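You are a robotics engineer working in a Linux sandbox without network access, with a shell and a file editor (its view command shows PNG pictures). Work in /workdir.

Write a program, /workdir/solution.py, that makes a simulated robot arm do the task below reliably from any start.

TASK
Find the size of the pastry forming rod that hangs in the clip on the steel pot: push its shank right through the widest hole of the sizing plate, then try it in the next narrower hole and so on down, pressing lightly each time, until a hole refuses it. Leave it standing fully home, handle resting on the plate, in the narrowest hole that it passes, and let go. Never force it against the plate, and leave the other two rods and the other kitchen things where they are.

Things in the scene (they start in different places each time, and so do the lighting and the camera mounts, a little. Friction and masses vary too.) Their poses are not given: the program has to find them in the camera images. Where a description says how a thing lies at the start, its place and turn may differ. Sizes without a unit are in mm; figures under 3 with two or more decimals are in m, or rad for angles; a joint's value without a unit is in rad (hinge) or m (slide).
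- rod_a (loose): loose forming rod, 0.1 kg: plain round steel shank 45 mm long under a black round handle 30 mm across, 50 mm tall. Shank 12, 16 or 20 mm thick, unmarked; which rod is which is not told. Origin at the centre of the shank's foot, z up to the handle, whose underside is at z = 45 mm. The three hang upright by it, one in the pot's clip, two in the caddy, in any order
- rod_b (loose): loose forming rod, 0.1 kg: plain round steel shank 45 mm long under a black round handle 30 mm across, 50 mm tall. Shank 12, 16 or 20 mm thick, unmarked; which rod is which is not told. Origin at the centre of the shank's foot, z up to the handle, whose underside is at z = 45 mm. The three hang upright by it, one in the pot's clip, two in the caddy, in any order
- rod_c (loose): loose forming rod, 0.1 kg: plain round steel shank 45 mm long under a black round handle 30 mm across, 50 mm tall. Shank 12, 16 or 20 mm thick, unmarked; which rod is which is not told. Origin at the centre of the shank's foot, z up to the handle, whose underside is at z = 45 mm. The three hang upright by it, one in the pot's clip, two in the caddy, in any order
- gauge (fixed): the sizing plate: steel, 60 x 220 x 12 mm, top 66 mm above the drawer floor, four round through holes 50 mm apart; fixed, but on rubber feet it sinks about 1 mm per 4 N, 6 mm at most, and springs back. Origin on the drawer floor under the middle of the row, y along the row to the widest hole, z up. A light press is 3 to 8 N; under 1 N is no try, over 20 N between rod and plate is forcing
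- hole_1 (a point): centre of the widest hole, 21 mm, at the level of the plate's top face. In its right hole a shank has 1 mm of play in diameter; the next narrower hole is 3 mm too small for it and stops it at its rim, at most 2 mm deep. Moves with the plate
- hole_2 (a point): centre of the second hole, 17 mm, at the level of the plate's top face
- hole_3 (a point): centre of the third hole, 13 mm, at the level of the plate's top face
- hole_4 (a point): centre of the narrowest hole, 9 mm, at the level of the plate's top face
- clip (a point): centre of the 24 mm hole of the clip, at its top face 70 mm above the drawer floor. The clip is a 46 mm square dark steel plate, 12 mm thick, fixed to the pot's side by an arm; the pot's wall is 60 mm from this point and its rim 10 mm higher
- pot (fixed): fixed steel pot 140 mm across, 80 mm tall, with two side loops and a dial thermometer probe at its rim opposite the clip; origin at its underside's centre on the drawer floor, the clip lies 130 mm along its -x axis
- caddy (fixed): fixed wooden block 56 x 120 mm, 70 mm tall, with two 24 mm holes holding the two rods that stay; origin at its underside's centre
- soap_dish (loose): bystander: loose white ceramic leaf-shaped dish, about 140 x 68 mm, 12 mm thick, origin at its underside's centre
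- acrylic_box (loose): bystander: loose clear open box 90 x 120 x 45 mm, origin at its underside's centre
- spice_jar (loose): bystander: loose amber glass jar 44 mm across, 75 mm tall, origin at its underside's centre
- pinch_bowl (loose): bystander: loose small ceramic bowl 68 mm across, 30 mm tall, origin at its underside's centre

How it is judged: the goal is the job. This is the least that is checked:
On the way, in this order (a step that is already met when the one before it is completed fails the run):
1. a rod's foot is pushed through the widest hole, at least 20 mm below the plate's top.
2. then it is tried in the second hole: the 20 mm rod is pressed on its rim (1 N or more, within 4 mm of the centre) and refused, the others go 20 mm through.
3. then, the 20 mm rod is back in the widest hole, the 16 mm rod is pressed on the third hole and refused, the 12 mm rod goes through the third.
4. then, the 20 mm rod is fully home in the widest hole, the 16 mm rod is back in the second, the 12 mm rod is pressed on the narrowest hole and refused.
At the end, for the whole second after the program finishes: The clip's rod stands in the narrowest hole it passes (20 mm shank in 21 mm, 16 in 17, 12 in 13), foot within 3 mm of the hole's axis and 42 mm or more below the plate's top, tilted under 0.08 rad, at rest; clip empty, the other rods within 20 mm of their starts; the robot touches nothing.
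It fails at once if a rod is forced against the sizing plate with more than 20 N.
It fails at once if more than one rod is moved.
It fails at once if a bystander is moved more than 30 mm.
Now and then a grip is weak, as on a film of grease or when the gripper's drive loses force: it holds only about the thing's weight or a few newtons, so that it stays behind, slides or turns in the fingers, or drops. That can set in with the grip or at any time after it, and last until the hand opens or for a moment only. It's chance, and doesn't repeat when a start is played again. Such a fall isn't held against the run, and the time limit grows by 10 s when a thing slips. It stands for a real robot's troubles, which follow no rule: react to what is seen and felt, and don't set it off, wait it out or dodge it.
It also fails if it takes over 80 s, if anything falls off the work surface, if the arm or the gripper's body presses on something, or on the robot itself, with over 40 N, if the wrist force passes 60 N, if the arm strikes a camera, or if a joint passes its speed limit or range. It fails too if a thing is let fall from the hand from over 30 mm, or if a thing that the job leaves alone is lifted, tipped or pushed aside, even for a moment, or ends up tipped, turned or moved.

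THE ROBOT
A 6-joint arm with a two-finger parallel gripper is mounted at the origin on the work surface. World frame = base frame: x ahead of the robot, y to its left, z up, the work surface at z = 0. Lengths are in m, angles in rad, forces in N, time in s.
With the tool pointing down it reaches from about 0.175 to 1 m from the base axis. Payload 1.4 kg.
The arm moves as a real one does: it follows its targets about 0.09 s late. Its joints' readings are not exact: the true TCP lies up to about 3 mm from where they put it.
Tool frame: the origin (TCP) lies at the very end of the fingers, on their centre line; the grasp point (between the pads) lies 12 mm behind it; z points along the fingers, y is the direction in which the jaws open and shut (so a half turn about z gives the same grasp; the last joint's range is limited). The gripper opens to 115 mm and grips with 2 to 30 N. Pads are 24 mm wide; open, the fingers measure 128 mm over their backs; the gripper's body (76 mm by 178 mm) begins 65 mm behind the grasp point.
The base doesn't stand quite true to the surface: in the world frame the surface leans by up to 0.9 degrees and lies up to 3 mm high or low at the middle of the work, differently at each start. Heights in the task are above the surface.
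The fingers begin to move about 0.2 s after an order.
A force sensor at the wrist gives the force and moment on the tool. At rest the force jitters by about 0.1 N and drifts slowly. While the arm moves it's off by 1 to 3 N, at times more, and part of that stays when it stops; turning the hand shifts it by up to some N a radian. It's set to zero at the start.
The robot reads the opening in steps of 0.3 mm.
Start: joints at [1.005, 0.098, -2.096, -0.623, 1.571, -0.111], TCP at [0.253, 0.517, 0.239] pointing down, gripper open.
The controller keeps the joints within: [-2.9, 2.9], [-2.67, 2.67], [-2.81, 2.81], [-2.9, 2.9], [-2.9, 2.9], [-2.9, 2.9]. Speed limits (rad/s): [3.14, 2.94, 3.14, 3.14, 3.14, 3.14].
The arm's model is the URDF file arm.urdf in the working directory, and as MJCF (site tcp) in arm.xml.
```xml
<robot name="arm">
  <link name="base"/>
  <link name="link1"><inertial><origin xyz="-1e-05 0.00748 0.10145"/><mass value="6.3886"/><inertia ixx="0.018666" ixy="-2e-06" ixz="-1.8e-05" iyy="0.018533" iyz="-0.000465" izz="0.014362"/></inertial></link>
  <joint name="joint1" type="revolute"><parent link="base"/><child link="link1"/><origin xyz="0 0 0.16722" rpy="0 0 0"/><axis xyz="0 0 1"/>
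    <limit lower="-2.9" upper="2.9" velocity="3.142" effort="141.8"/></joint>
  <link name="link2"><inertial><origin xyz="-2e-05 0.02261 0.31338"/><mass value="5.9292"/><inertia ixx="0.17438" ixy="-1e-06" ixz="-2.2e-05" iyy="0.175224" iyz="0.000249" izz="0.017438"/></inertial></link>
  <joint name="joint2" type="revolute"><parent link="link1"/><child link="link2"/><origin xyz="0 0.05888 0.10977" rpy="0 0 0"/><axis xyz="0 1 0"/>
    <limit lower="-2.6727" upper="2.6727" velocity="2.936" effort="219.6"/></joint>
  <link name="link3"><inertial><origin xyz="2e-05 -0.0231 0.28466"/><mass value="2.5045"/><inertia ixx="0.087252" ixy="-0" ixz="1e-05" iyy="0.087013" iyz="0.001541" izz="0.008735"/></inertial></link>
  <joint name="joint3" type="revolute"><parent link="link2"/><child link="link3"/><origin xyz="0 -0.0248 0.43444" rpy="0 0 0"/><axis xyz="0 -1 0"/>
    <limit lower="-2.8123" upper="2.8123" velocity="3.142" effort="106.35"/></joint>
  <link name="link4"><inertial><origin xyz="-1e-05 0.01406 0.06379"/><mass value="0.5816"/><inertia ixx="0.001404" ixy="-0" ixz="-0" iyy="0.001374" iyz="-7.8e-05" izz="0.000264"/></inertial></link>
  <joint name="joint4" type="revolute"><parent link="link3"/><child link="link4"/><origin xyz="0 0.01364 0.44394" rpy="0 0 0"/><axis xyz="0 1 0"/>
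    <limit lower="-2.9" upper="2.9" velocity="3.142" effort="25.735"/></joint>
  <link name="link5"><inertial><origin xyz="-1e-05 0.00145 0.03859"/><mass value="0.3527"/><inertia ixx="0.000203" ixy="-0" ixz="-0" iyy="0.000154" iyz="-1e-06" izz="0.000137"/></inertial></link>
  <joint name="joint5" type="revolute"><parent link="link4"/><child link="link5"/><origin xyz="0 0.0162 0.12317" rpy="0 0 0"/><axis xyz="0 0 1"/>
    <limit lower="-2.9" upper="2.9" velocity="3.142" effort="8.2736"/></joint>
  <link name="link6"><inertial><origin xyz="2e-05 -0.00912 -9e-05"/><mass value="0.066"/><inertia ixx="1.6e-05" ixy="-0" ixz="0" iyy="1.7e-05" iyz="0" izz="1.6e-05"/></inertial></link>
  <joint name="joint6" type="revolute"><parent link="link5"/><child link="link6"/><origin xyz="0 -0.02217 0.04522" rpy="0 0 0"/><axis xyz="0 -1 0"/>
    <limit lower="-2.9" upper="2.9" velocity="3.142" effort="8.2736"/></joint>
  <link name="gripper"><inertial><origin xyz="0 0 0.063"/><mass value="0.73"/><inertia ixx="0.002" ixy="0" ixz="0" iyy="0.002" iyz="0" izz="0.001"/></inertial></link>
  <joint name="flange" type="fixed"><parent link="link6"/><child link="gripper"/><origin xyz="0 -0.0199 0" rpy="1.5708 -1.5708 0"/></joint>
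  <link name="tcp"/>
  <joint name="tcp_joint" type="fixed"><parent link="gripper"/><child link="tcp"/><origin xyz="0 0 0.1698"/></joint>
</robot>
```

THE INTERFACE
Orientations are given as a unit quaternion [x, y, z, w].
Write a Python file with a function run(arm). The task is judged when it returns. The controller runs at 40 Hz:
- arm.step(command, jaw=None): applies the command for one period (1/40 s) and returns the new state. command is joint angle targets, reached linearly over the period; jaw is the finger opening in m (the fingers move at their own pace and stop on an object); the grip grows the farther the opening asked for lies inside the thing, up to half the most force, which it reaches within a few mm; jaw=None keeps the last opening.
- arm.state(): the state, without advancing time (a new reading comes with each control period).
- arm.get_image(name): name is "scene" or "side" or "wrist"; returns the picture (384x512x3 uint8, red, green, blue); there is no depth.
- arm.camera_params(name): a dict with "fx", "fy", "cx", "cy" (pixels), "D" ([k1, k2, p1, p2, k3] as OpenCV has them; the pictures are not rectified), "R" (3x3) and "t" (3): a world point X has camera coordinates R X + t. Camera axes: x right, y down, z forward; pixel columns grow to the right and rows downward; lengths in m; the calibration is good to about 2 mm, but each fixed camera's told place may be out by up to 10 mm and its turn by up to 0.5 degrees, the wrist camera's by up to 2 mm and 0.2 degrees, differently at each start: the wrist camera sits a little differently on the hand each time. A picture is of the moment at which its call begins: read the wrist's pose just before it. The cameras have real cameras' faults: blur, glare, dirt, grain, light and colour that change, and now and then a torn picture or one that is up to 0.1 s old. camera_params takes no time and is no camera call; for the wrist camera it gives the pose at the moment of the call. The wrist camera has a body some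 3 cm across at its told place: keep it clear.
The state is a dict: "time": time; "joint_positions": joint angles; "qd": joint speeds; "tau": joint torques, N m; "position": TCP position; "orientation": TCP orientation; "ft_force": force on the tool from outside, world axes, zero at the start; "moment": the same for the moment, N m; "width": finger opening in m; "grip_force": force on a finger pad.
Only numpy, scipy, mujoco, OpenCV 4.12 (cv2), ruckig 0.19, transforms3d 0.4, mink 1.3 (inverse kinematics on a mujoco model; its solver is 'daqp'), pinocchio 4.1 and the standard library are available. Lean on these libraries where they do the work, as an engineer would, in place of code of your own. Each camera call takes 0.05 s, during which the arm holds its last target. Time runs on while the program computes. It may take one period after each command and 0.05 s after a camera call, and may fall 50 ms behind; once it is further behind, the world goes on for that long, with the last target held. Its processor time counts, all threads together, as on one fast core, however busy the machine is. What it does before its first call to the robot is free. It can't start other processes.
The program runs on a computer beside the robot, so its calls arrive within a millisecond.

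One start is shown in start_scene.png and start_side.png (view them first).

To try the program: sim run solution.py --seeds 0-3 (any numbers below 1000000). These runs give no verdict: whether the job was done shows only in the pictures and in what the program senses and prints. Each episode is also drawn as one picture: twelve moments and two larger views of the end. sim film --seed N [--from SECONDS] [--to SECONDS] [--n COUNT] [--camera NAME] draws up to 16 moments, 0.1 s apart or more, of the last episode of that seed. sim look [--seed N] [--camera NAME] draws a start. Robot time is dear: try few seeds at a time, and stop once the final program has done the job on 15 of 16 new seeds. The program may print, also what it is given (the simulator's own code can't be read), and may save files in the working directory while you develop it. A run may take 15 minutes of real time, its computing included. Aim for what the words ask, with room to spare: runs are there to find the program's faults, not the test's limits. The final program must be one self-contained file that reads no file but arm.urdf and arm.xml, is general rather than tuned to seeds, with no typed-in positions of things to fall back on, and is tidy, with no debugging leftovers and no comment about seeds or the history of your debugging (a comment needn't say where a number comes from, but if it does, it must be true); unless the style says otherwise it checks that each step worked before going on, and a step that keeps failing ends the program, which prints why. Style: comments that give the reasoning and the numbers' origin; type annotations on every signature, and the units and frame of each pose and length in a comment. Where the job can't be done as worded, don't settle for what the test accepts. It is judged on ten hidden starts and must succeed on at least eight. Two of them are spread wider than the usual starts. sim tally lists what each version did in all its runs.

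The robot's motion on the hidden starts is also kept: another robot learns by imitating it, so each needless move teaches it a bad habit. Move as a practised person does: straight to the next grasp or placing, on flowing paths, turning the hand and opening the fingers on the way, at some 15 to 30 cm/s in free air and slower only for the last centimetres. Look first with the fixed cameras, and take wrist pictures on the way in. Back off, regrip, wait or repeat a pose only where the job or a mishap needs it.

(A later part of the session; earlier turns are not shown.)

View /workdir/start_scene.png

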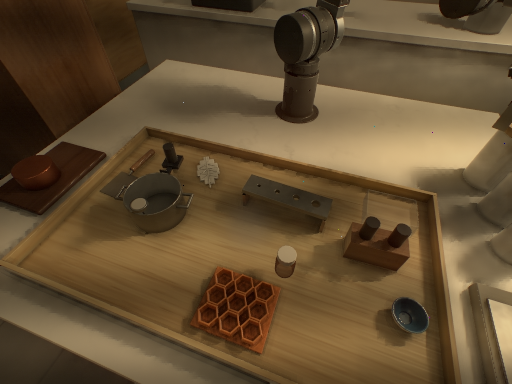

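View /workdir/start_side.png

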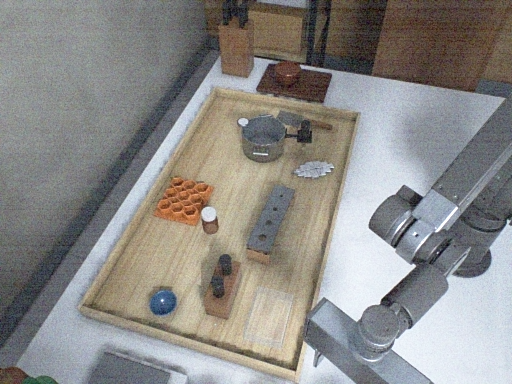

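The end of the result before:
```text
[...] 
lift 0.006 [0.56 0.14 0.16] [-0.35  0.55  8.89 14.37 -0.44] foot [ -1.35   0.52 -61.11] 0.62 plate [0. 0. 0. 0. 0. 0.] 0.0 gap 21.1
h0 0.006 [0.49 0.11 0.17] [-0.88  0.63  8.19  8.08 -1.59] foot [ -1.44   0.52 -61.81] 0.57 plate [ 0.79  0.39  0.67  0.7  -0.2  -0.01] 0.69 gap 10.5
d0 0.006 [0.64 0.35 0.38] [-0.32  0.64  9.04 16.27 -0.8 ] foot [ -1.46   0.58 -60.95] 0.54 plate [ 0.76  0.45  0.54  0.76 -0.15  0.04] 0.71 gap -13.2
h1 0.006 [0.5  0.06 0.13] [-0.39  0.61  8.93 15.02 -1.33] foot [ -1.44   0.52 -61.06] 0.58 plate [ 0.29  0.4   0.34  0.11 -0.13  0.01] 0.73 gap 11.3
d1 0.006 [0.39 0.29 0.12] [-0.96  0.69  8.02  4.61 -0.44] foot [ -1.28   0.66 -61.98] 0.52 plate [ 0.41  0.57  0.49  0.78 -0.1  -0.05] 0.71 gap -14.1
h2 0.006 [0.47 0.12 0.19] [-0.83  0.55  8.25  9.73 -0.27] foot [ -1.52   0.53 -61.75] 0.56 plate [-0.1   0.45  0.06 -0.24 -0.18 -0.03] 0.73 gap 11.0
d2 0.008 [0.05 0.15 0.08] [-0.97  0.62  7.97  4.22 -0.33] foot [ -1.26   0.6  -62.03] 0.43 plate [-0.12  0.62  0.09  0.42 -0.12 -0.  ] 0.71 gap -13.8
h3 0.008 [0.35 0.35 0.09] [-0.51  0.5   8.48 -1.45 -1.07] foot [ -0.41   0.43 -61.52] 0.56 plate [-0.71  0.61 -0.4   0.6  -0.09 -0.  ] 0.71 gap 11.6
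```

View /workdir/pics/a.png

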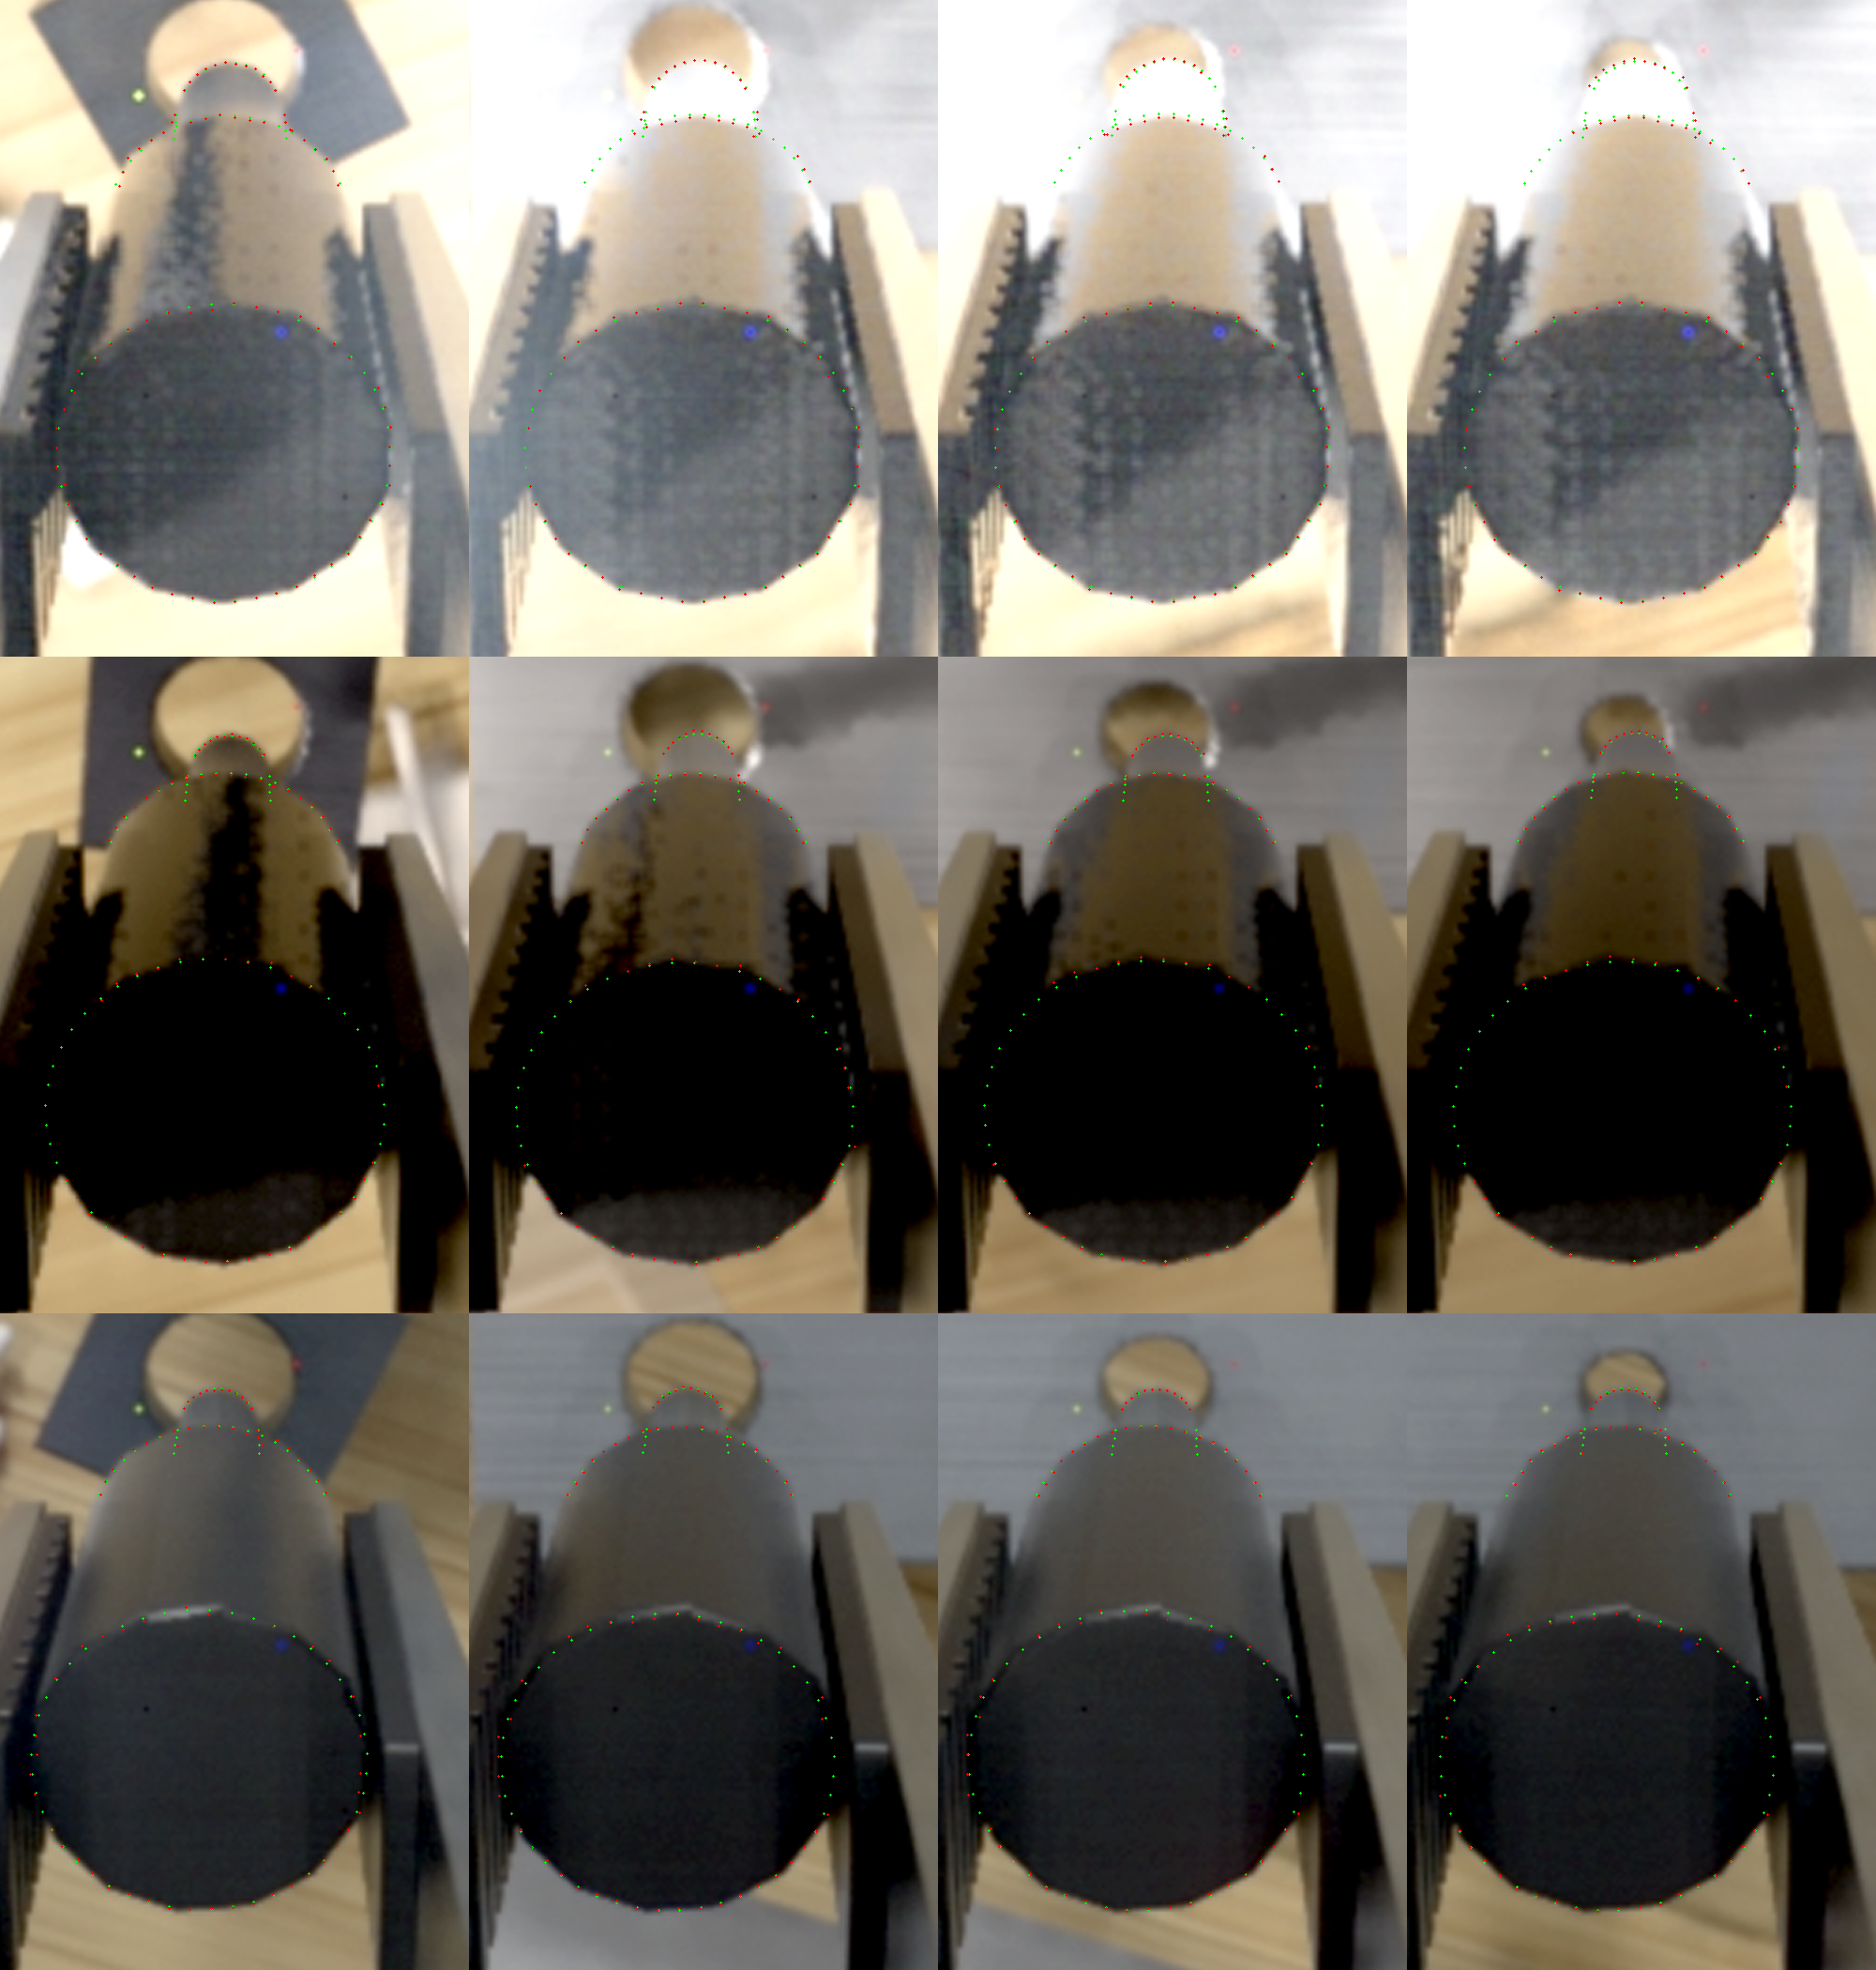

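```bash
cd /workdir; cat > p1.py <<'E'
"""Size the rod that hangs in the pot's clip by trying it in the sizing plate's holes.

The fixed cameras find the plate and the rod to about a centimetre. The wrist camera then
sees the rod's foot and the hole in one picture, so that the errors of the joints and of the
camera's mount cancel. The wrist force decides whether a hole passes or refuses the rod.

Units are m, rad, N and s unless a comment says px. Frames:
  world  the robot's base frame, z up.
  hand   origin at the TCP, x towards the wrist camera, y along the jaws, z up the fingers.
  plate  origin in the middle of its top face, y towards the widest hole, z up.
  rod    origin in the middle of the handle, z from the foot to the handle.
A hand pose is (x, y, z, yaw, pitch) in the world; at pitch 0 the fingers point down.
"""
from __future__ import annotations

from collections import deque
from dataclasses import dataclass
from enum import Enum, auto
from functools import cached_property
from typing import Any, Callable, Sequence

import cv2
import mink
import mujoco
import numpy as np
import ruckig
from scipy.spatial.transform import Rotation

cv2.setNumThreads(1)  # the time of all threads is charged together

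Array = np.ndarray
Vector = Sequence[float] | Array

# Sizes from the task's description, m. Heights are above the drawer's floor.
PLATE_TOP, PLATE_HALF_WIDTH, PLATE_HALF_LENGTH = 0.066, 0.030, 0.110
HOLE_DIAMETERS = (0.021, 0.017, 0.013, 0.009)
HOLE_Y = (0.075, 0.025, -0.025, -0.075)  # plate frame
SHANK_DIAMETERS = (0.020, 0.016, 0.012)  # shank i fits hole i and no narrower one
SHANK_LENGTH, HANDLE_LENGTH, HANDLE_RADIUS = 0.045, 0.050, 0.015
CLIP_TOP, CLIP_HALF_WIDTH, CLIP_TO_POT = 0.070, 0.023, 0.130
POT_RIM, POT_RADIUS = 0.080, 0.070
FOOT_Z = -SHANK_LENGTH - HANDLE_LENGTH / 2  # rod frame

# Measured with the wrist camera, m.
FLOOR = 0.005  # the drawer's floor above the work surface; only a starting value for the fits
HANDLE_SEEN_RADIUS = 0.01465  # the handle's outline is faceted and looks a little small

DT = 0.025  # control period, s
UP = np.array([0.0, 0.0, 1.0])


class Failure(Exception):
    """A step keeps failing; the message says which."""


class RodLost(Exception):
    """The rod is no longer between the fingers."""


class Snagged(Exception):
    """The held rod met something during a move through free air."""


def turn(yaw: float = 0.0, pitch: float = 0.0, roll: float = 0.0) -> Array:
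    """Rotation matrix Rz(yaw) Ry(pitch) Rx(roll), angles in rad."""
    return Rotation.from_euler("ZYX", (yaw, pitch, roll)).as_matrix()


def wrap(angle: float, period: float = 2 * np.pi) -> float:
    """The equivalent angle nearest to zero, rad."""
    return (angle + period / 2) % period - period / 2


# ------------------------------------------------------------------------------- pictures

@dataclass
class View:
    """A picture and its camera; a point X (m) has the camera coordinates R X + t."""
    image: Array
    camera: dict[str, Any]

    def project(self, points: Array) -> Array:
        """Pixels (column, row) of points given in the view's frame, m."""
        cam = self.camera
        local = points @ cam["R"].T + cam["t"]
        xy = local[..., :2] / np.maximum(local[..., 2:], 1e-3)
        r2 = np.minimum((xy ** 2).sum(-1, keepdims=True), 4.0)
        xy = xy * (1 + cam["D"][0] * r2 + cam["D"][1] * r2 ** 2)  # the other terms are zero
        return xy * (cam["fx"], cam["fy"]) + (cam["cx"], cam["cy"])

    def in_frame(self, origin: Array, axes: Array) -> View:
        """The same picture for points given in another frame (origin in m, axes as columns)."""
        cam = self.camera
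        return View(self.image, {**cam, "R": cam["R"] @ axes, "t": cam["t"] + cam["R"] @ origin})

    @cached_property
    def smooth(self) -> Array:
        return cv2.GaussianBlur(self.image.astype(np.float32), (0, 0), 0.8)

    def warmth(self) -> Array:
        """log(red / blue): high on wood, low on steel; a colour cast only adds a constant."""
        return np.log((self.smooth[..., 0] + 5) / (self.smooth[..., 2] + 5))

    def brightness(self) -> Array:
        """Log brightness, to which the exposure only adds a constant."""
        return np.log(self.smooth.mean(2) + 5)

    def edges(self) -> Array:
        """Colour structure tensor (xx, xy, yy) of each pixel, relative to the local brightness."""
        opponent = np.array([[1 / 3, 1 / 3, 1 / 3], [1, 0, -1], [-0.5, 1, -0.5]], np.float32)
        channels = cv2.transform(self.smooth, opponent)
        gx = cv2.Sobel(channels, -1, 1, 0, scale=1 / 8)
        gy = cv2.Sobel(channels, -1, 0, 1, scale=1 / 8)
        # The cap keeps the faint edges of overexposed areas; the offset mutes grain in the dark.
        level = np.minimum(cv2.blur(channels[..., 0], (15, 15)), 120) + 15
        total = np.ones((1, 3), np.float32)
        return cv2.merge([cv2.transform(a * b, total) / level ** 2
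                          for a, b in ((gx, gx), (gx, gy), (gy, gy))])


def sample(picture: Array, pixels: Array) -> Array:
    """Bilinear values of a picture at a 2-D array of pixels."""
    return cv2.remap(picture, pixels.astype(np.float32), None, cv2.INTER_LINEAR,
                     borderMode=cv2.BORDER_REPLICATE)


# -------------------------------------------------------------- survey with the fixed cameras

CELL = 0.004  # m; about one pixel of the fixed cameras
# World grid over the arm's reach in front of the base, and the offsets within a filter, m.
GRID_X, GRID_Y = np.meshgrid(np.arange(0.15, 0.95, CELL), np.arange(-0.65, 0.65, CELL), indexing="ij")
OFF_X, OFF_Y = np.meshgrid(*[np.arange(-33, 34) * CELL] * 2, indexing="ij")
OFF_R = np.hypot(OFF_X, OFF_Y)


def from_above(view: View, picture: Array, height: float) -> Array:
    """A picture resampled onto the grid at a height above the drawer's floor, m."""
    level = np.full_like(GRID_X, FLOOR + height)
    return sample(picture, view.project(np.stack([GRID_X, GRID_Y, level], -1)))


def mean_over(grid: Array, region: Array) -> Array:
    """For each cell, the mean of the grid over a region of offsets."""
    margin = int(np.min([np.nonzero(region), np.nonzero(region[::-1, ::-1])]))
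    region = region[margin:len(region) - margin, margin:len(region) - margin]
    return cv2.filter2D(grid, -1, (region / region.sum()).astype(np.float32),
                        borderType=cv2.BORDER_REPLICATE)


def joint_peak(scores: list[Array]) -> tuple[float, Array, list[tuple[int, ...]]]:
    """Best score, its place (world x, y, m) and each camera's own best cell there.

    Each camera may be out by some 12 mm, so their peaks need only lie near each other.
    """
    total = sum(cv2.dilate(s, np.ones((7, 7), np.uint8)) + 0.2 * s for s in scores)
    best = total.argmax()
    near = np.hypot(GRID_X - GRID_X.flat[best], GRID_Y - GRID_Y.flat[best]) < 0.025
    cells = [np.unravel_index(np.where(near, s, -np.inf).argmax(), s.shape) for s in scores]
    return float(total.max()), np.mean([(GRID_X[c], GRID_Y[c]) for c in cells], 0), cells


def survey_plate(views: list[View]) -> tuple[float, Array, float]:
    """Score, centre (world x, y, m) and yaw of the plate: a steel rectangle amid wood."""
    grids = [from_above(v, v.warmth(), PLATE_TOP) for v in views]

    def plate_axes(yaw: float) -> tuple[Array, Array]:
        return OFF_X * np.cos(yaw) + OFF_Y * np.sin(yaw), OFF_Y * np.cos(yaw) - OFF_X * np.sin(yaw)

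    def match(yaw: float) -> tuple[float, Array, list[tuple[int, ...]], float]:
        across, along = plate_axes(yaw)
        past_side, past_end = abs(across) - PLATE_HALF_WIDTH, abs(along) - PLATE_HALF_LENGTH
        face = (past_side < -0.002) & (past_end < -0.002)
        sides = (abs(past_side - 0.009) < 0.007) & (past_end < -0.002)
        ends = (abs(past_end - 0.009) < 0.007) & (past_side < -0.002)
        # Taking the worse side rejects the drawer's border, which has wood on one side only.
        scores = [np.minimum(mean_over(g, sides & (across > 0)), mean_over(g, sides & (across < 0)))
                  + 0.5 * mean_over(g, ends) - 1.5 * mean_over(g, face) for g in grids]
        return *joint_peak(scores), yaw

    best = max(map(match, np.radians(np.arange(-90, 90, 12))), key=lambda m: m[0])
    finer = map(match, best[3] + np.radians([-6, -3, 3, 6]))
    score, centre, cells, yaw = max([best, *finer], key=lambda m: m[0])
    # More wood shows through the wide holes than through the narrow ones.
    across, along = plate_axes(yaw)
    half_row = (abs(across) < 0.014) & (along > 0.010) & (along < 0.090)
    excess = sum((mean_over(g, half_row) - mean_over(g, half_row[::-1, ::-1]))[c]
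                 for g, c in zip(grids, cells))
    return score, centre, yaw if excess > 0 else yaw + np.pi


def survey_pot(views: list[View]) -> tuple[float, Array]:
    """Score and centre (world x, y, m) of the pot: a steel disc amid wood."""
    quarters = [(a * OFF_X > 0) & (b * OFF_Y > 0) for a in (1, -1) for b in (1, -1)]
    inner, outer = abs(OFF_R - POT_RADIUS + 0.017) < 0.013, abs(OFF_R - POT_RADIUS - 0.012) < 0.008
    scores = []
    for view in views:
        grid = from_above(view, view.warmth(), POT_RIM)
        around = np.sort([mean_over(grid, outer & q) for q in quarters], 0)[:3].mean(0)
        scores.append(around - np.max([mean_over(grid, inner & q) for q in quarters], 0))
    return joint_peak(scores)[:2]


def survey_handles(view: View) -> Array:
    """Grid of how much each cell looks like an upright handle: dark from its base to its top."""
    brightness = view.brightness()
    layers = [from_above(view, brightness, CLIP_TOP + share * HANDLE_LENGTH) for share in (0.1, 0.5, 0.95)]
    column = [mean_over(layer, OFF_R < 0.013) for layer in layers]
    around = mean_over(layers[-1], (OFF_R > 0.018) & (OFF_R < 0.030))
    return around + 0.5 * np.median(brightness) - np.max(column, 0) - 0.5 * np.mean(column, 0)


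# -------------------------------------------------- fitting outlines in the wrist camera's pictures
# An outline is an array (n, 3, 3): for each point its place (m), tangent and outward normal.

FAINT_EDGE = 0.03  # relative brightness change per px at which an edge counts half


def arc(centre: Vector, radius: float, count: int, half_angle: float = np.pi) -> Array:
    """Level arc around the +x direction."""
    angles = half_angle * ((2 * np.arange(count) + 1) / count - 1)
    out = np.stack([np.cos(angles), np.sin(angles), np.zeros(count)], 1)
    return np.stack([centre + radius * out, np.cross(UP, out), out], 1)


def side(out: Vector, distance: float, half_length: float, count: int) -> Array:
    """One side of a level rectangle around the origin."""
    out = np.tile(np.asarray(out, float), (count, 1))
    along = np.cross(UP, out)
    steps = half_length * ((2 * np.arange(count) + 1) / count - 1)
    return np.stack([distance * out + steps[:, None] * along, along, out], 1)


def placed(outline: Array, origin: Vector, axes: Array, growth: float = 0.0) -> Array:
    """An outline grown outwards by `growth` (m) and put into another frame."""
    outline = outline @ axes.T
    outline[:, 0] += origin + growth * outline[:, 2]
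    return outline


@dataclass
class Fit:
    params: Array
    support: Array  # 0..1 for each visible point of the outline: is there an edge under it?

    @property
    def quality(self) -> float:
        return float(self.support.mean()) if len(self.support) >= 20 else 0.0


class EdgeMatcher:
    """Fits outlines to the edges of one picture, whatever their polarity or colour."""

    def __init__(self, view: View, edges: Array, hidden: Array | None = None) -> None:
        self.view = view
        self.visible = np.zeros(edges.shape[:2], np.float32)
        self.visible[4:-4, 4:-4] = 1
        if hidden is not None:
            self.visible[hidden > 0] = 0
        self.edges = edges * self.visible[..., None]

    @cached_property
    def spread_edges(self) -> Array:
        return cv2.blur(self.edges, (3, 3))

    def _project(self, outline: Array) -> tuple[Array, Array, Array]:
        """Pixels, their normals, and the weights that read the tensor along those normals."""
        pixels = self.view.project(outline[:, 0])
        tangent = self.view.project(outline[:, 0] + 1e-4 * outline[:, 1]) - pixels
        nx, ny = tangent[:, 1], -tangent[:, 0]
        length = np.hypot(nx, ny) + 1e-12
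        nx, ny = nx / length, ny / length
        return pixels, np.stack([nx, ny], 1), np.stack([nx * nx, 2 * nx * ny, ny * ny], 1).astype(np.float32)

    def search(self, outline: Array, reach: int) -> tuple[float, Array]:
        """Score and shift (px) of the outline's best place within `reach` px."""
        pixels, _, weights = self._project(outline)
        pixels = pixels.round().astype(int)
        inside = ((pixels >= 0) & (pixels < self.visible.shape[::-1])).all(1)
        padded = cv2.copyMakeBorder(self.spread_edges, *[reach] * 4, cv2.BORDER_CONSTANT)
        size = 2 * reach + 1
        total = np.zeros((size, size), np.float32)
        for (u, v), weight in zip(pixels[inside], weights[inside]):
            strength = np.sqrt(np.abs(padded[v:v + size, u:u + size] @ weight))
            total += strength / (strength + FAINT_EDGE)
        v, u = np.unravel_index(total.argmax(), total.shape)
        return float(total.max()) / len(outline), np.array([u, v], float) - reach

    def refine(self, model: Callable[[Array], Array], prior: Vector, sigma: Vector,
               shift: Vector = (0.0, 0.0)) -> Fit:
        """Robust Gauss-Newton fit of a model's parameters, from its prior shifted by `shift` px.

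        The edges are looked up anew, in a narrower window, in each round.
        """
        prior, sigma, shift = (np.asarray(a, float) for a in (prior, sigma, shift))
        params = prior.copy()
        for window in (4, 3, 2, 2):
            pixels, normals, weights = self._project(model(params))
            jacobian = np.stack([((self.view.project(model(params + step)[:, 0]) - pixels) * normals).sum(1)
                                 for step in np.diag(sigma / 100)], 1) * 100
            offset, trust = self._nearest_edges(pixels + shift, normals, weights, window)
            wanted, residual = offset + normals @ shift, offset
            for _ in range(5):
                weighted = jacobian.T * trust / (1 + (residual / (0.3 * window)) ** 2)
                step = np.linalg.solve(weighted @ jacobian + np.eye(len(params)),
                                       weighted @ wanted - (params - prior) / sigma)
                residual = wanted - jacobian @ step
            params, shift = params + step * sigma, np.zeros(2)
        visible = sample(self.visible, pixels[None])[0] > 0.99
        inside = ((pixels >= 0) & (pixels < self.visible.shape[::-1])).all(1)
        return Fit(params, (trust * (abs(residual) < 1.0))[visible & inside])

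    def _nearest_edges(self, pixels: Array, normals: Array, weights: Array, window: int) -> tuple[Array, Array]:
        """Sub-pixel offset (px, along the normal) of the best edge near each pixel, and its trust."""
        offsets = np.arange(-window - 0.5, window + 0.51, 0.5)
        probes = pixels[:, None] + offsets[:, None] * normals[:, None]
        profile = np.sqrt(np.abs((sample(self.edges, probes) * weights[:, None]).sum(2)))
        before, here, after = profile[:, :-2], profile[:, 1:-1], profile[:, 2:]
        peaks = here * (here >= before) * (here > after)
        pick = np.arange(len(pixels)), (peaks * np.exp(-0.5 * (offsets[1:-1] / window) ** 2)).argmax(1)
        bend = np.maximum(2 * here[pick] - before[pick] - after[pick], 1e-9)
        offset = offsets[1:-1][pick[1]] + np.clip(0.25 * (after[pick] - before[pick]) / bend, -0.25, 0.25)
        clear = sample(self.visible, probes).min(1) > 0.99
        return offset, clear * peaks[pick] / (peaks[pick] + FAINT_EDGE)


HOLE_RIMS = np.concatenate([arc((0, y, 0), d / 2, round(d * 1600)) for y, d in zip(HOLE_Y, HOLE_DIAMETERS)])
PLATE_ENDS = np.concatenate([side((0, s, 0), PLATE_HALF_LENGTH, PLATE_HALF_WIDTH, 12) for s in (1, -1)])
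CLIP_SQUARE = np.concatenate([side(out, CLIP_HALF_WIDTH, CLIP_HALF_WIDTH, 12)
                              for out in ((1, 0, 0), (0, 1, 0), (-1, 0, 0), (0, -1, 0))])
HANDLE_TOP = arc((0, 0, HANDLE_LENGTH / 2), HANDLE_SEEN_RADIUS, 48)  # rod frame
# Of the lower edges only the camera's side shows; the foot has a small bevel.
HANDLE_BASE = arc((0, 0, -HANDLE_LENGTH / 2), HANDLE_SEEN_RADIUS, 20, 1.2)
FOOT_POINTS = 16
FEET = [arc((0, 0, FOOT_Z), d / 2 - 0.0003, FOOT_POINTS, 1.35) for d in SHANK_DIAMETERS]


@dataclass
class Plate:
    """Centre of the top face (world, m) and its yaw, pitch and roll."""
    params: Array

    def hole(self, index: int) -> Array:
        """Centre of a hole at the top face, world, m."""
        return self.params[:3] + turn(*self.params[3:6])[:, 1] * HOLE_Y[index]

    def reversed(self) -> Plate:
        return Plate(self.params * (1, 1, 1, 1, -1, -1) + (0, 0, 0, np.pi, 0, 0))


def fit_plate(matcher: EdgeMatcher, guess: Plate, wide: bool) -> tuple[Plate, float]:
    """The plate and the fit's quality; `wide` searches as far as the survey can be wrong."""
    camera = matcher.view.camera
    towards_camera = -camera["R"].T @ camera["t"] - guess.params[:3]

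    def fit_from(start: Plate, shift: Array) -> Fit:
        # The near long edge is doubled by the plate's side face, so only the far one is used.
        far = -np.sign(towards_camera @ turn(start.params[3])[:, 0])
        border = np.concatenate([PLATE_ENDS, side((far, 0, 0), PLATE_HALF_WIDTH, PLATE_HALF_LENGTH, 40)])

        def model(p: Array) -> Array:
            axes = turn(*p[3:6])  # p[6]: glints on the chamfers make the holes look larger or smaller
            return np.concatenate([placed(HOLE_RIMS, p[:3], axes, p[6]), placed(border, p[:3], axes)])

        sigma = (0.02, 0.02, 0.008, 0.05) if wide else (0.003, 0.003, 0.002, 0.01)
        return matcher.refine(model, (*start.params, 0.0), (*sigma, 0.006, 0.006, 0.0002), shift)

    long_sides = [side((s, 0, 0), PLATE_HALF_WIDTH, PLATE_HALF_LENGTH, 16) for s in (1, -1)]
    sparse = np.concatenate([HOLE_RIMS[::2], PLATE_ENDS[::2], *long_sides])
    changes = [(0.0, 0.0)]
    if wide:
        changes = [(dz, dyaw) for dz in (-0.006, 0.0, 0.006) for dyaw in (-0.05, 0.0, 0.05)]
    starts = [guess.params + (0, 0, dz, dyaw, 0, 0) for dz, dyaw in changes]
    found = [matcher.search(placed(sparse, s[:3], turn(*s[3:])), 36 if wide else 8) for s in starts]
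    best = int(np.argmax([score for score, _ in found]))
    fit = fit_from(Plate(starts[best]), found[best][1])
    return Plate(fit.params[:6]), fit.quality


def fit_rod_in_clip(matcher: EdgeMatcher, guess: Array) -> tuple[Array, Array, float]:
    """Centres of the handle's underside and of the clip's top (world, m), and the quality."""
    def model(p: Array) -> Array:
        # p: the rod's place, the clip's yaw, and the clip's offset from the rod
        return np.concatenate([placed(HANDLE_TOP, p[:3] + UP * HANDLE_LENGTH / 2, np.eye(3)),
                               placed(CLIP_SQUARE, p[:3] + (p[4], p[5], 0), turn(p[3]))])

    starts = [np.array([*guess, yaw, 0, 0]) for yaw in np.radians(np.arange(-45, 45, 9))]
    found = [matcher.search(model(s), 44) for s in starts]
    best = int(np.argmax([score for score, _ in found]))
    fit = matcher.refine(model, starts[best], (0.02, 0.02, 0.005, 0.1, 0.001, 0.001), found[best][1])
    return fit.params[:3], fit.params[:3] + (*fit.params[4:], 0), fit.quality


def fit_standing_rod(matcher: EdgeMatcher, guess: Array, reach: int) -> tuple[Array, float]:
    """Centre of the handle's underside (world, m), from its top and a known height; the quality."""
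    def model(p: Array) -> Array:
        return placed(HANDLE_TOP, p + UP * HANDLE_LENGTH / 2, np.eye(3))

    fit = matcher.refine(model, guess, (0.01, 0.01, 0.001), matcher.search(model(guess), reach)[1])
    return fit.params, fit.quality


@dataclass
class Grip:
    """How the rod sits in the hand: the handle's middle (hand frame, m), then pitch and roll."""
    params: Array

    @property
    def pitch(self) -> float:
        return float(self.params[3])

    def point(self, z: float) -> Array:
        """A point of the rod's axis (z in the rod frame) in the hand frame, m."""
        return self.params[:3] + z * turn(0, *self.params[3:])[:, 2]

    def outline(self, in_rod_frame: Array) -> Array:
        return placed(in_rod_frame, self.params[:3], turn(0, *self.params[3:]))


def fit_grip(matcher: EdgeMatcher, last: Grip, shank: int | None) -> tuple[Grip, float, Array]:
    """The rod in the hand, the fit's quality, and how well each shank size matches the foot.

    The matcher's view is in the hand frame. With shank None the best matching foot is used.
    """
    handle = np.concatenate([HANDLE_TOP, HANDLE_BASE])

    def refine(outline: Array, start: Array, shift: Vector = (0.0, 0.0)) -> Fit:
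        # The pads leave the rod free to slide and to turn about y, but hardly to roll.
        return matcher.refine(lambda p: Grip(p).outline(outline), start,
                              (0.003, 0.002, 0.003, 0.02, 0.003), shift)

    def reacquire() -> Fit:
        """After a slip: the top's size gives the slide, the handle's lower edge the turn."""
        starts = [last.params + (0, 0, dz, 0, 0) for dz in np.arange(-0.024, 0.017, 0.004)]
        found = [matcher.search(Grip(s).outline(HANDLE_TOP), 40) for s in starts]
        best = int(np.argmax([score for score, _ in found]))
        top = Grip(refine(HANDLE_TOP, starts[best], found[best][1]).params).point(HANDLE_LENGTH / 2)
        starts = [np.array([*(top - turn(0, pitch)[:, 2] * HANDLE_LENGTH / 2), pitch, 0.0])
                  for pitch in np.arange(-0.6, 0.45, 0.02)]
        whole = handle if shank is None else np.concatenate([handle, FEET[shank]])
        scores = [matcher.search(Grip(s).outline(whole), 0)[0] for s in starts]
        return refine(handle, starts[int(np.argmax(scores))])

    kept, moved = refine(handle, last.params), reacquire()
    handle_fit = moved if moved.quality > kept.quality + 0.05 else kept
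    fits = [refine(np.concatenate([handle, foot]), handle_fit.params) for foot in FEET]
    matches = np.array([f.support[-FOOT_POINTS:].mean() if f.quality else 0.0 for f in fits])
    chosen = fits[int(matches.argmax()) if shank is None else shank]
    return Grip(chosen.params), handle_fit.quality, matches


def hidden_by_hand(hand_view: View, grip: Grip) -> Array:
    """Mask of the pixels that the closed fingers and the rod cover."""
    fingers = np.array([(x, s * y, z) for x in (-0.014, 0.014) for s in (1, -1)
                        for y, z in ((0.025, -0.001), (0.040, 0.060))])
    handle = grip.outline(np.concatenate([arc((0, 0, s * HANDLE_LENGTH / 2), HANDLE_RADIUS + 0.001, 16)
                                          for s in (1, -1)]))[:, 0]
    shank = grip.outline(np.concatenate([arc((0, 0, z), max(SHANK_DIAMETERS) / 2, 16) for z in (FOOT_Z, 0)]))[:, 0]
    mask = np.zeros(hand_view.image.shape[:2], np.uint8)
    for part in (fingers, handle, shank):
        cv2.fillConvexPoly(mask, cv2.convexHull(hand_view.project(part).round().astype(np.int32)), 1)
    return mask


E
cat > v.py <<'E'
import pickle,glob,time
from p1 import *
np.set_printoptions(precision=2,suppress=True,linewidth=200)
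for f in sorted(glob.glob('data/cap_*')):
    d=pickle.load(open(f,'rb'));vs=[View(d[n][1][0],d[n][0]) for n in('scene','side')]
    t=time.process_time();p=survey_plate(vs);q=survey_pot(vs);h=[survey_handles(v) for v in vs];out=[]
    for i in range(5):
        s,xy,_=joint_peak(h);out.append((round(s,2),xy));h=[np.where(np.hypot(GRID_X-xy[0],GRID_Y-xy[1])<.04,-9,a).astype('f4') for a in h]
    print(p,q,out,round(time.process_time()-t,2))
for f in sorted(glob.glob('data/e2_*')):
    d=pickle.load(open(f,'rb'));P=Plate(np.r_[d['p'][1],.071,d['p'][2],0,0]);g=Grip(np.array([0,0,.009,0,0]));print();sh=None
    for i,(tag,s,im,cam) in enumerate(d['shots']):
        v=View(im,cam);t=time.process_time();E=v.edges()
        if i==1: R,_,q=fit_rod_in_clip(EdgeMatcher(v,E),np.r_[d['rod'],.075]);print(R*1e3,q)
        if i==2: R,q=fit_standing_rod(EdgeMatcher(v,E),R,30);print(R*1e3,q)
        if i<4: continue
        A=Rotation.from_quat(s['orientation']).as_matrix()@np.diag([1,-1,-1.]);hv=v.in_frame(s['position'],A)
        g,q,m=fit_grip(EdgeMatcher(hv,E),g,sh);sh=int(m.argmax()) if sh is None else sh
        print(tag,g.params*1e3,g.point(FOOT_Z)*1e3,round(q,2),m,end=' ')
        if i>4:
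            P2,q=fit_plate(EdgeMatcher(v,E,hidden_by_hand(hv,g)),P,i==5);k=min((i-5)//2,3)
            if tag[0]=='h':P=P2
            print(P2.params*1e3,round(q,2),'err',(s['position']+A@g.point(FOOT_Z)-P2.hole(k))*1e3,end=' ')
        print(round(time.process_time()-t,2))
E
python3 v.py
```

```text
(1.1452800035476685, array([0.47, 0.14]), np.float64(-0.3665191429188092)) (0.7618119716644287, array([ 0.64, -0.21])) [(2.41, array([ 0.52, -0.22])), (1.9, array([0.63, 0.31])), (1.69, array([ 0.65, -0.48])), (1.62, array([ 0.55, -0.51])), (1.55, array([ 0.51, -0.64]))] 1.27
(1.4018449783325195, array([0.46, 0.12]), np.float64(0.3665191429188092)) (0.712488055229187, array([ 0.68, -0.27])) [(2.42, array([ 0.56, -0.26])), (2.22, array([ 0.57, -0.51])), (2.17, array([0.67, 0.29])), (2.06, array([0.67, 0.23])), (1.66, array([ 0.61, -0.5 ]))] 1.23
(1.2121055126190186, array([ 0.59, -0.04]), np.float64(0.20943951023931953)) (0.6377781629562378, array([ 0.64, -0.29])) [(2.39, array([0.48, 0.16])), (2.32, array([ 0.53, -0.35])), (2.25, array([0.48, 0.21])), (1.97, array([ 0.56, -0.5 ])), (1.66, array([ 0.69, -0.49]))] 1.23
(1.037354588508606, array([0.5 , 0.18]), np.float64(-0.20943951023931953)) (0.6410768032073975, array([ 0.57, -0.14])) [(2.13, array([ 0.45, -0.18])), (1.97, array([0.64, 0.24])), (1.81, array([0.66, 0.29])), (1.63, array([ 0.69, -0.51])), (1.59, array([ 0.56, -0.51]))] 1.28
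(1.1076931953430176, array([0.43, 0.01]), np.float64(-0.10471975511965978)) (0.6912600994110107, array([ 0.69, -0.24])) [(2.98, array([ 0.56, -0.24])), (1.94, array([ 0.56, -0.53])), (1.93, array([0.59, 0.21])), (1.84, array([0.57, 0.26])), (1.74, array([ 0.52, -0.65]))] 1.35
(0.9444705247879028, array([ 0.61, -0.02]), np.float64(0.3141592653589793)) (0.576221764087677, array([ 0.66, -0.27])) [(2.48, array([ 0.54, -0.3 ])), (1.89, array([ 0.57, -0.52])), (1.81, array([0.59, 0.19])), (1.73, array([0.59, 0.24])), (1.46, array([ 0.69, -0.52]))] 1.31
(0.9820098876953125, array([ 0.56, -0.01]), np.float64(-0.10471975511965978)) (0.511334240436554, array([ 0.6 , -0.31])) [(2.69, array([ 0.48, -0.36])), (1.6, array([ 0.58, -0.52])), (1.5, array([ 0.7 , -0.52])), (1.34, array([ 0.51, -0.32])), (1.31, array([0.58, 0.17]))] 1.41
(1.2999707460403442, array([0.45, 0.06]), np.float64(0.05235987755982989)) (0.7617893815040588, array([ 0.69, -0.32])) [(2.65, array([ 0.57, -0.36])), (2.38, array([0.67, 0.25])), (2.18, array([0.68, 0.31])), (1.99, array([ 0.56, -0.54])), (1.98, array([ 0.69, -0.54]))] 1.22
(0.832388699054718, array([0.54, 0.18]), np.float64(-0.3141592653589793)) (0.6018165349960327, array([ 0.64, -0.2 ])) [(2.06, array([ 0.53, -0.15])), (1.67, array([0.66, 0.29])), (1.3, array([0.66, 0.35])), (1.29, array([ 0.55, -0.53])), (1.21, array([ 0.65, -0.49]))] 1.29
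(1.037327527999878, array([0.52, 0.01]), np.float64(0.10471975511965978)) (0.709585428237915, array([ 0.52, -0.3 ])) [(2.73, array([ 0.39, -0.29])), (1.99, array([0.65, 0.17])), (1.8, array([0.69, 0.22])), (1.69, array([ 0.56, -0.51])), (1.55, array([ 0.51, -0.65]))] 1.25

[ 518.64 -226.82   74.36] 0.716576337814331
[ 518.46 -226.52   74.38] 0.8407981991767883
lift [-0.47 -1.53  9.54 11.79  2.17] [ -1.3   -1.38 -60.45] 0.71 [0.49 0.88 0.62] 0.21
h0 [-0.31 -1.51  9.69  7.62  2.46] [ -0.84  -1.33 -60.31] 0.66 [0.61 0.79 0.  ] [ 478.08  131.39   75.94 -379.57   -0.3    -0.12] 0.79 err [-2.44 -0.88 13.14] 0.3
d0 [-0.43 -1.45  9.34  6.44  3.18] [ -0.88  -1.23 -60.66] 0.65 [0.41 0.58 0.1 ] [ 478.18  131.47   75.83 -378.04   -1.44    2.1 ] 0.73 err [ -2.13  -0.99 -11.99] 0.23
h1 [-0.42 -1.54  9.41  4.14  4.22] [ -0.71  -1.24 -60.59] 0.65 [0.55 0.69 0.  ] [ 478.    131.55   76.73 -379.59   -0.98    1.48] 0.61 err [-1.4  -1.57 12.31] 0.26
d1 [-0.64 -1.54  9.21  9.75  3.87] [ -1.32  -1.27 -60.79] 0.65 [0.35 0.28 0.32] [ 478.16  131.78   76.83 -379.83   -2.03    5.1 ] 0.52 err [ -2.52  -0.85 -12.99] 0.18
h2 [-0.48 -1.54  9.45  6.34  4.58] [ -0.92  -1.22 -60.55] 0.69 [0.52 0.66 0.  ] [ 477.54  131.21   77.22 -378.62   -0.37    4.73] 0.48 err [-1.28 -1.12 11.93] 0.19
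d2 [-0.56 -1.55  9.39 16.15  3.27] [ -1.69  -1.32 -60.6 ] 0.64 [0.34 0.74 0.  ] [ 477.41  131.25   75.11 -377.72    0.35    2.25] 0.53 err [-0.89 -0.32 -3.56] 0.17
h3 [-0.36 -1.49  9.56  4.56  3.65] [ -0.68  -1.24 -60.44] 0.7 [0.44 0.82 0.  ] [ 476.55  131.61   76.03 -375.47    1.22    3.84] 0.71 err [-0.44 -1.55 13.33] 0.22
d3 [-0.53 -1.6   9.53 17.96  2.35] [ -1.78  -1.44 -60.45] 0.7 [0.   0.63 0.04] [ 476.65  131.62   74.68 -372.12    2.68    3.34] 0.69 err [-0.69 -0.72 -3.14] 0.2
h3 [-0.46 -1.57  9.53  7.28  3.17] [ -0.97  -1.35 -60.47] 0.72 [0.49 0.83 0.  ] [ 476.68  131.58   75.98 -376.69    3.11    3.31] 0.78 err [ 3.4  -1.   12.79] 0.24
d3 [-0.52 -1.6   9.54 17.53  1.99] [ -1.75  -1.46 -60.45] 0.71 [0.31 0.68 0.22] [ 476.71  131.62   74.53 -374.69    4.15    2.43] 0.71 err [ 3.45 -0.86 -3.05] 0.26

[ 534.21 -150.61   76.24] 0.7256073355674744
[ 534.84 -150.09   77.64] 0.8010171055793762
lift [ 0.4  -0.98 11.46 20.69 -1.82] [ -1.05  -1.11 -58.52] 0.62 [0.02 0.   0.9 ] 0.19
h0 [-0.15 -0.92 10.62 13.47 -2.37] [ -1.09  -1.09 -59.38] 0.68 [0.18 0.15 0.71] [ 548.91  172.9    72.55 -331.45    1.43   -4.7 ] 0.77 err [-2.92 -0.66 12.68] 0.21
d0 [-0.08 -0.83 10.66 13.85 -1.62] [ -1.05  -0.94 -59.33] 0.61 [0.28 0.   0.68] [ 548.78  173.18   72.16 -332.34    1.45   -6.23] 0.75 err [ -2.29  -0.91 -11.08] 0.18
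h1 [ 0.06 -0.93 10.95 17.78 -2.82] [ -1.18  -1.13 -59.04] 0.65 [0.25 0.15 0.78] [ 548.72  173.13   72.51 -326.69    1.4   -15.15] 0.8 err [-1.65 -1.58 13.97] 0.18
d1 [-0.2  -0.9  10.7  22.5  -3.46] [ -1.78  -1.14 -59.28] 0.59 [0.16 0.32 0.47] [ 548.72  173.46   72.24 -325.26    1.78  -19.69] 0.74 err [ -2.72  -1.18 -11.08] 0.21
h2 [ 0.08 -0.9  10.85 12.43 -2.93] [ -0.79  -1.11 -59.14] 0.65 [0.22 0.14 0.8 ] [ 548.43  173.29   72.03 -327.82    0.28  -17.92] 0.76 err [-1.24 -1.78 13.46] 0.2
d2 [ -0.07   3.24 -20.96 308.45  -0.2 ] [-21.32   3.23 -87.66] 0.26 [0.27 0.37 0.32] [ 548.55  173.52   70.81 -326.74   -1.32  -20.63] 0.8 err [-19.27   9.07 -38.09] 0.18
h3 [-12.38  -0.64 -38.09 345.12  -0.7 ] [ -36.07   -0.69 -103.97] 0.34 [0.12 0.12 0.41] [ 548.16  173.46   71.35 -326.07   -1.93  -20.75] 0.8 err [-34.69   9.38 -31.88] 0.16
d3 [-11.66  -0.88 -35.36 350.67  -1.31] [ -35.71   -0.97 -101.1 ] 0.41 [0.35 0.14 0.38] [ 548.37  173.56   70.12 -326.53   -3.66  -21.39] 0.74 err [-33.58   9.56 -51.24] 0.18
h3 [-10.03  -0.9  -31.49 345.23  -1.54] [-33.72  -1.01 -97.36] 0.48 [0.21 0.22 0.19] [ 548.18  173.46   71.41 -325.37   -3.95  -22.77] 0.79 err [-28.59   9.28 -26.13] 0.19
d3 [ -9.51  -0.83 -29.26 347.91  -0.84] [-33.37  -0.88 -95.06] 0.41 [0.1  0.21 0.22] [ 548.35  173.57   70.06 -326.14   -5.32  -22.92] 0.79 err [-27.4    8.91 -45.27] 0.18

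[ 551.31 -268.48   74.04] 0.6750815510749817
[ 551.83 -267.98   74.81] 0.7712146639823914
lift [ 0.14  0.54  9.81 17.42 -0.7 ] [ -1.08   0.49 -60.17] 0.64 [0.19 0.16 0.86] 0.18
h0 [ 0.56  0.55 10.52 21.63 -1.12] [ -0.96   0.47 -59.46] 0.66 [0.29 0.04 0.84] [460.08 112.93  72.43 363.87  -0.08  -0.57] 0.81 err [-2.18 -0.41 12.63] 0.27
d0 [ 0.56  0.58 10.57 23.19 -0.9 ] [ -1.06   0.52 -59.41] 0.58 [0.73 0.44 0.88] [460.11 113.06  72.36 361.65  -0.25  -0.18] 0.78 err [ -2.25  -0.57 -11.92] 0.27
h1 [ 0.5   0.55 10.46 22.47 -1.13] [ -1.07   0.47 -59.52] 0.62 [0.15 0.09 0.81] [459.61 112.87  72.11 362.49   1.5   -0.36] 0.79 err [-1.5  -0.89 12.65] 0.2
d1 [-0.35  0.68  9.11  8.37 -1.45] [ -0.94   0.58 -60.89] 0.51 [0.07 0.57 0.71] [459.7  113.02  72.18 363.39   2.66  -0.33] 0.81 err [ -1.65  -0.35 -13.22] 0.18
h2 [-0.36  0.53  9.14 11.92 -1.48] [ -1.2    0.43 -60.85] 0.62 [0.29 0.24 0.74] [459.19 112.84  71.79 361.74   2.56  -0.17] 0.8 err [-0.9  -0.87 11.68] 0.24
d2 [ 0.34  0.48 10.42 30.58 -1.71] [ -1.8    0.36 -59.55] 0.5 [0.06 0.16 0.48] [459.14 113.01  71.79 363.09   4.73  -1.4 ] 0.79 err [ -1.82  -0.84 -11.54] 0.19
h3 [ 0.21  0.44  9.82  7.16 -1.63] [ -0.29   0.33 -60.18] 0.6 [0.   0.52 0.66] [458.74 112.96  71.41 365.72   2.42  -0.66] 0.77 err [ 0.19 -0.92 12.56] 0.17
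d3 [-0.17  0.55 17.41  4.05 -0.43] [ -0.46   0.52 -52.59] 0.59 [0.14 0.   0.76] [458.71 113.06  70.03 364.58   2.24  -1.33] 0.81 err [ 0.36 -0.28 -1.71] 0.21
h3 [ 0.37  0.47 18.25 10.69 -0.7 ] [ -0.38   0.42 -51.75] 0.6 [0.1  0.47 0.57] [458.72 112.94  71.4  366.27   1.44  -0.79] 0.79 err [ 4.1  -0.49 20.96] 0.19
d3 [-0.05  0.53 17.57  7.51 -0.48] [ -0.58   0.5  -52.43] 0.56 [0.15 0.   0.76] [458.77 113.    70.15 367.05   2.23  -1.76] 0.82 err [ 4.73 -0.42 -1.71] 0.2
```

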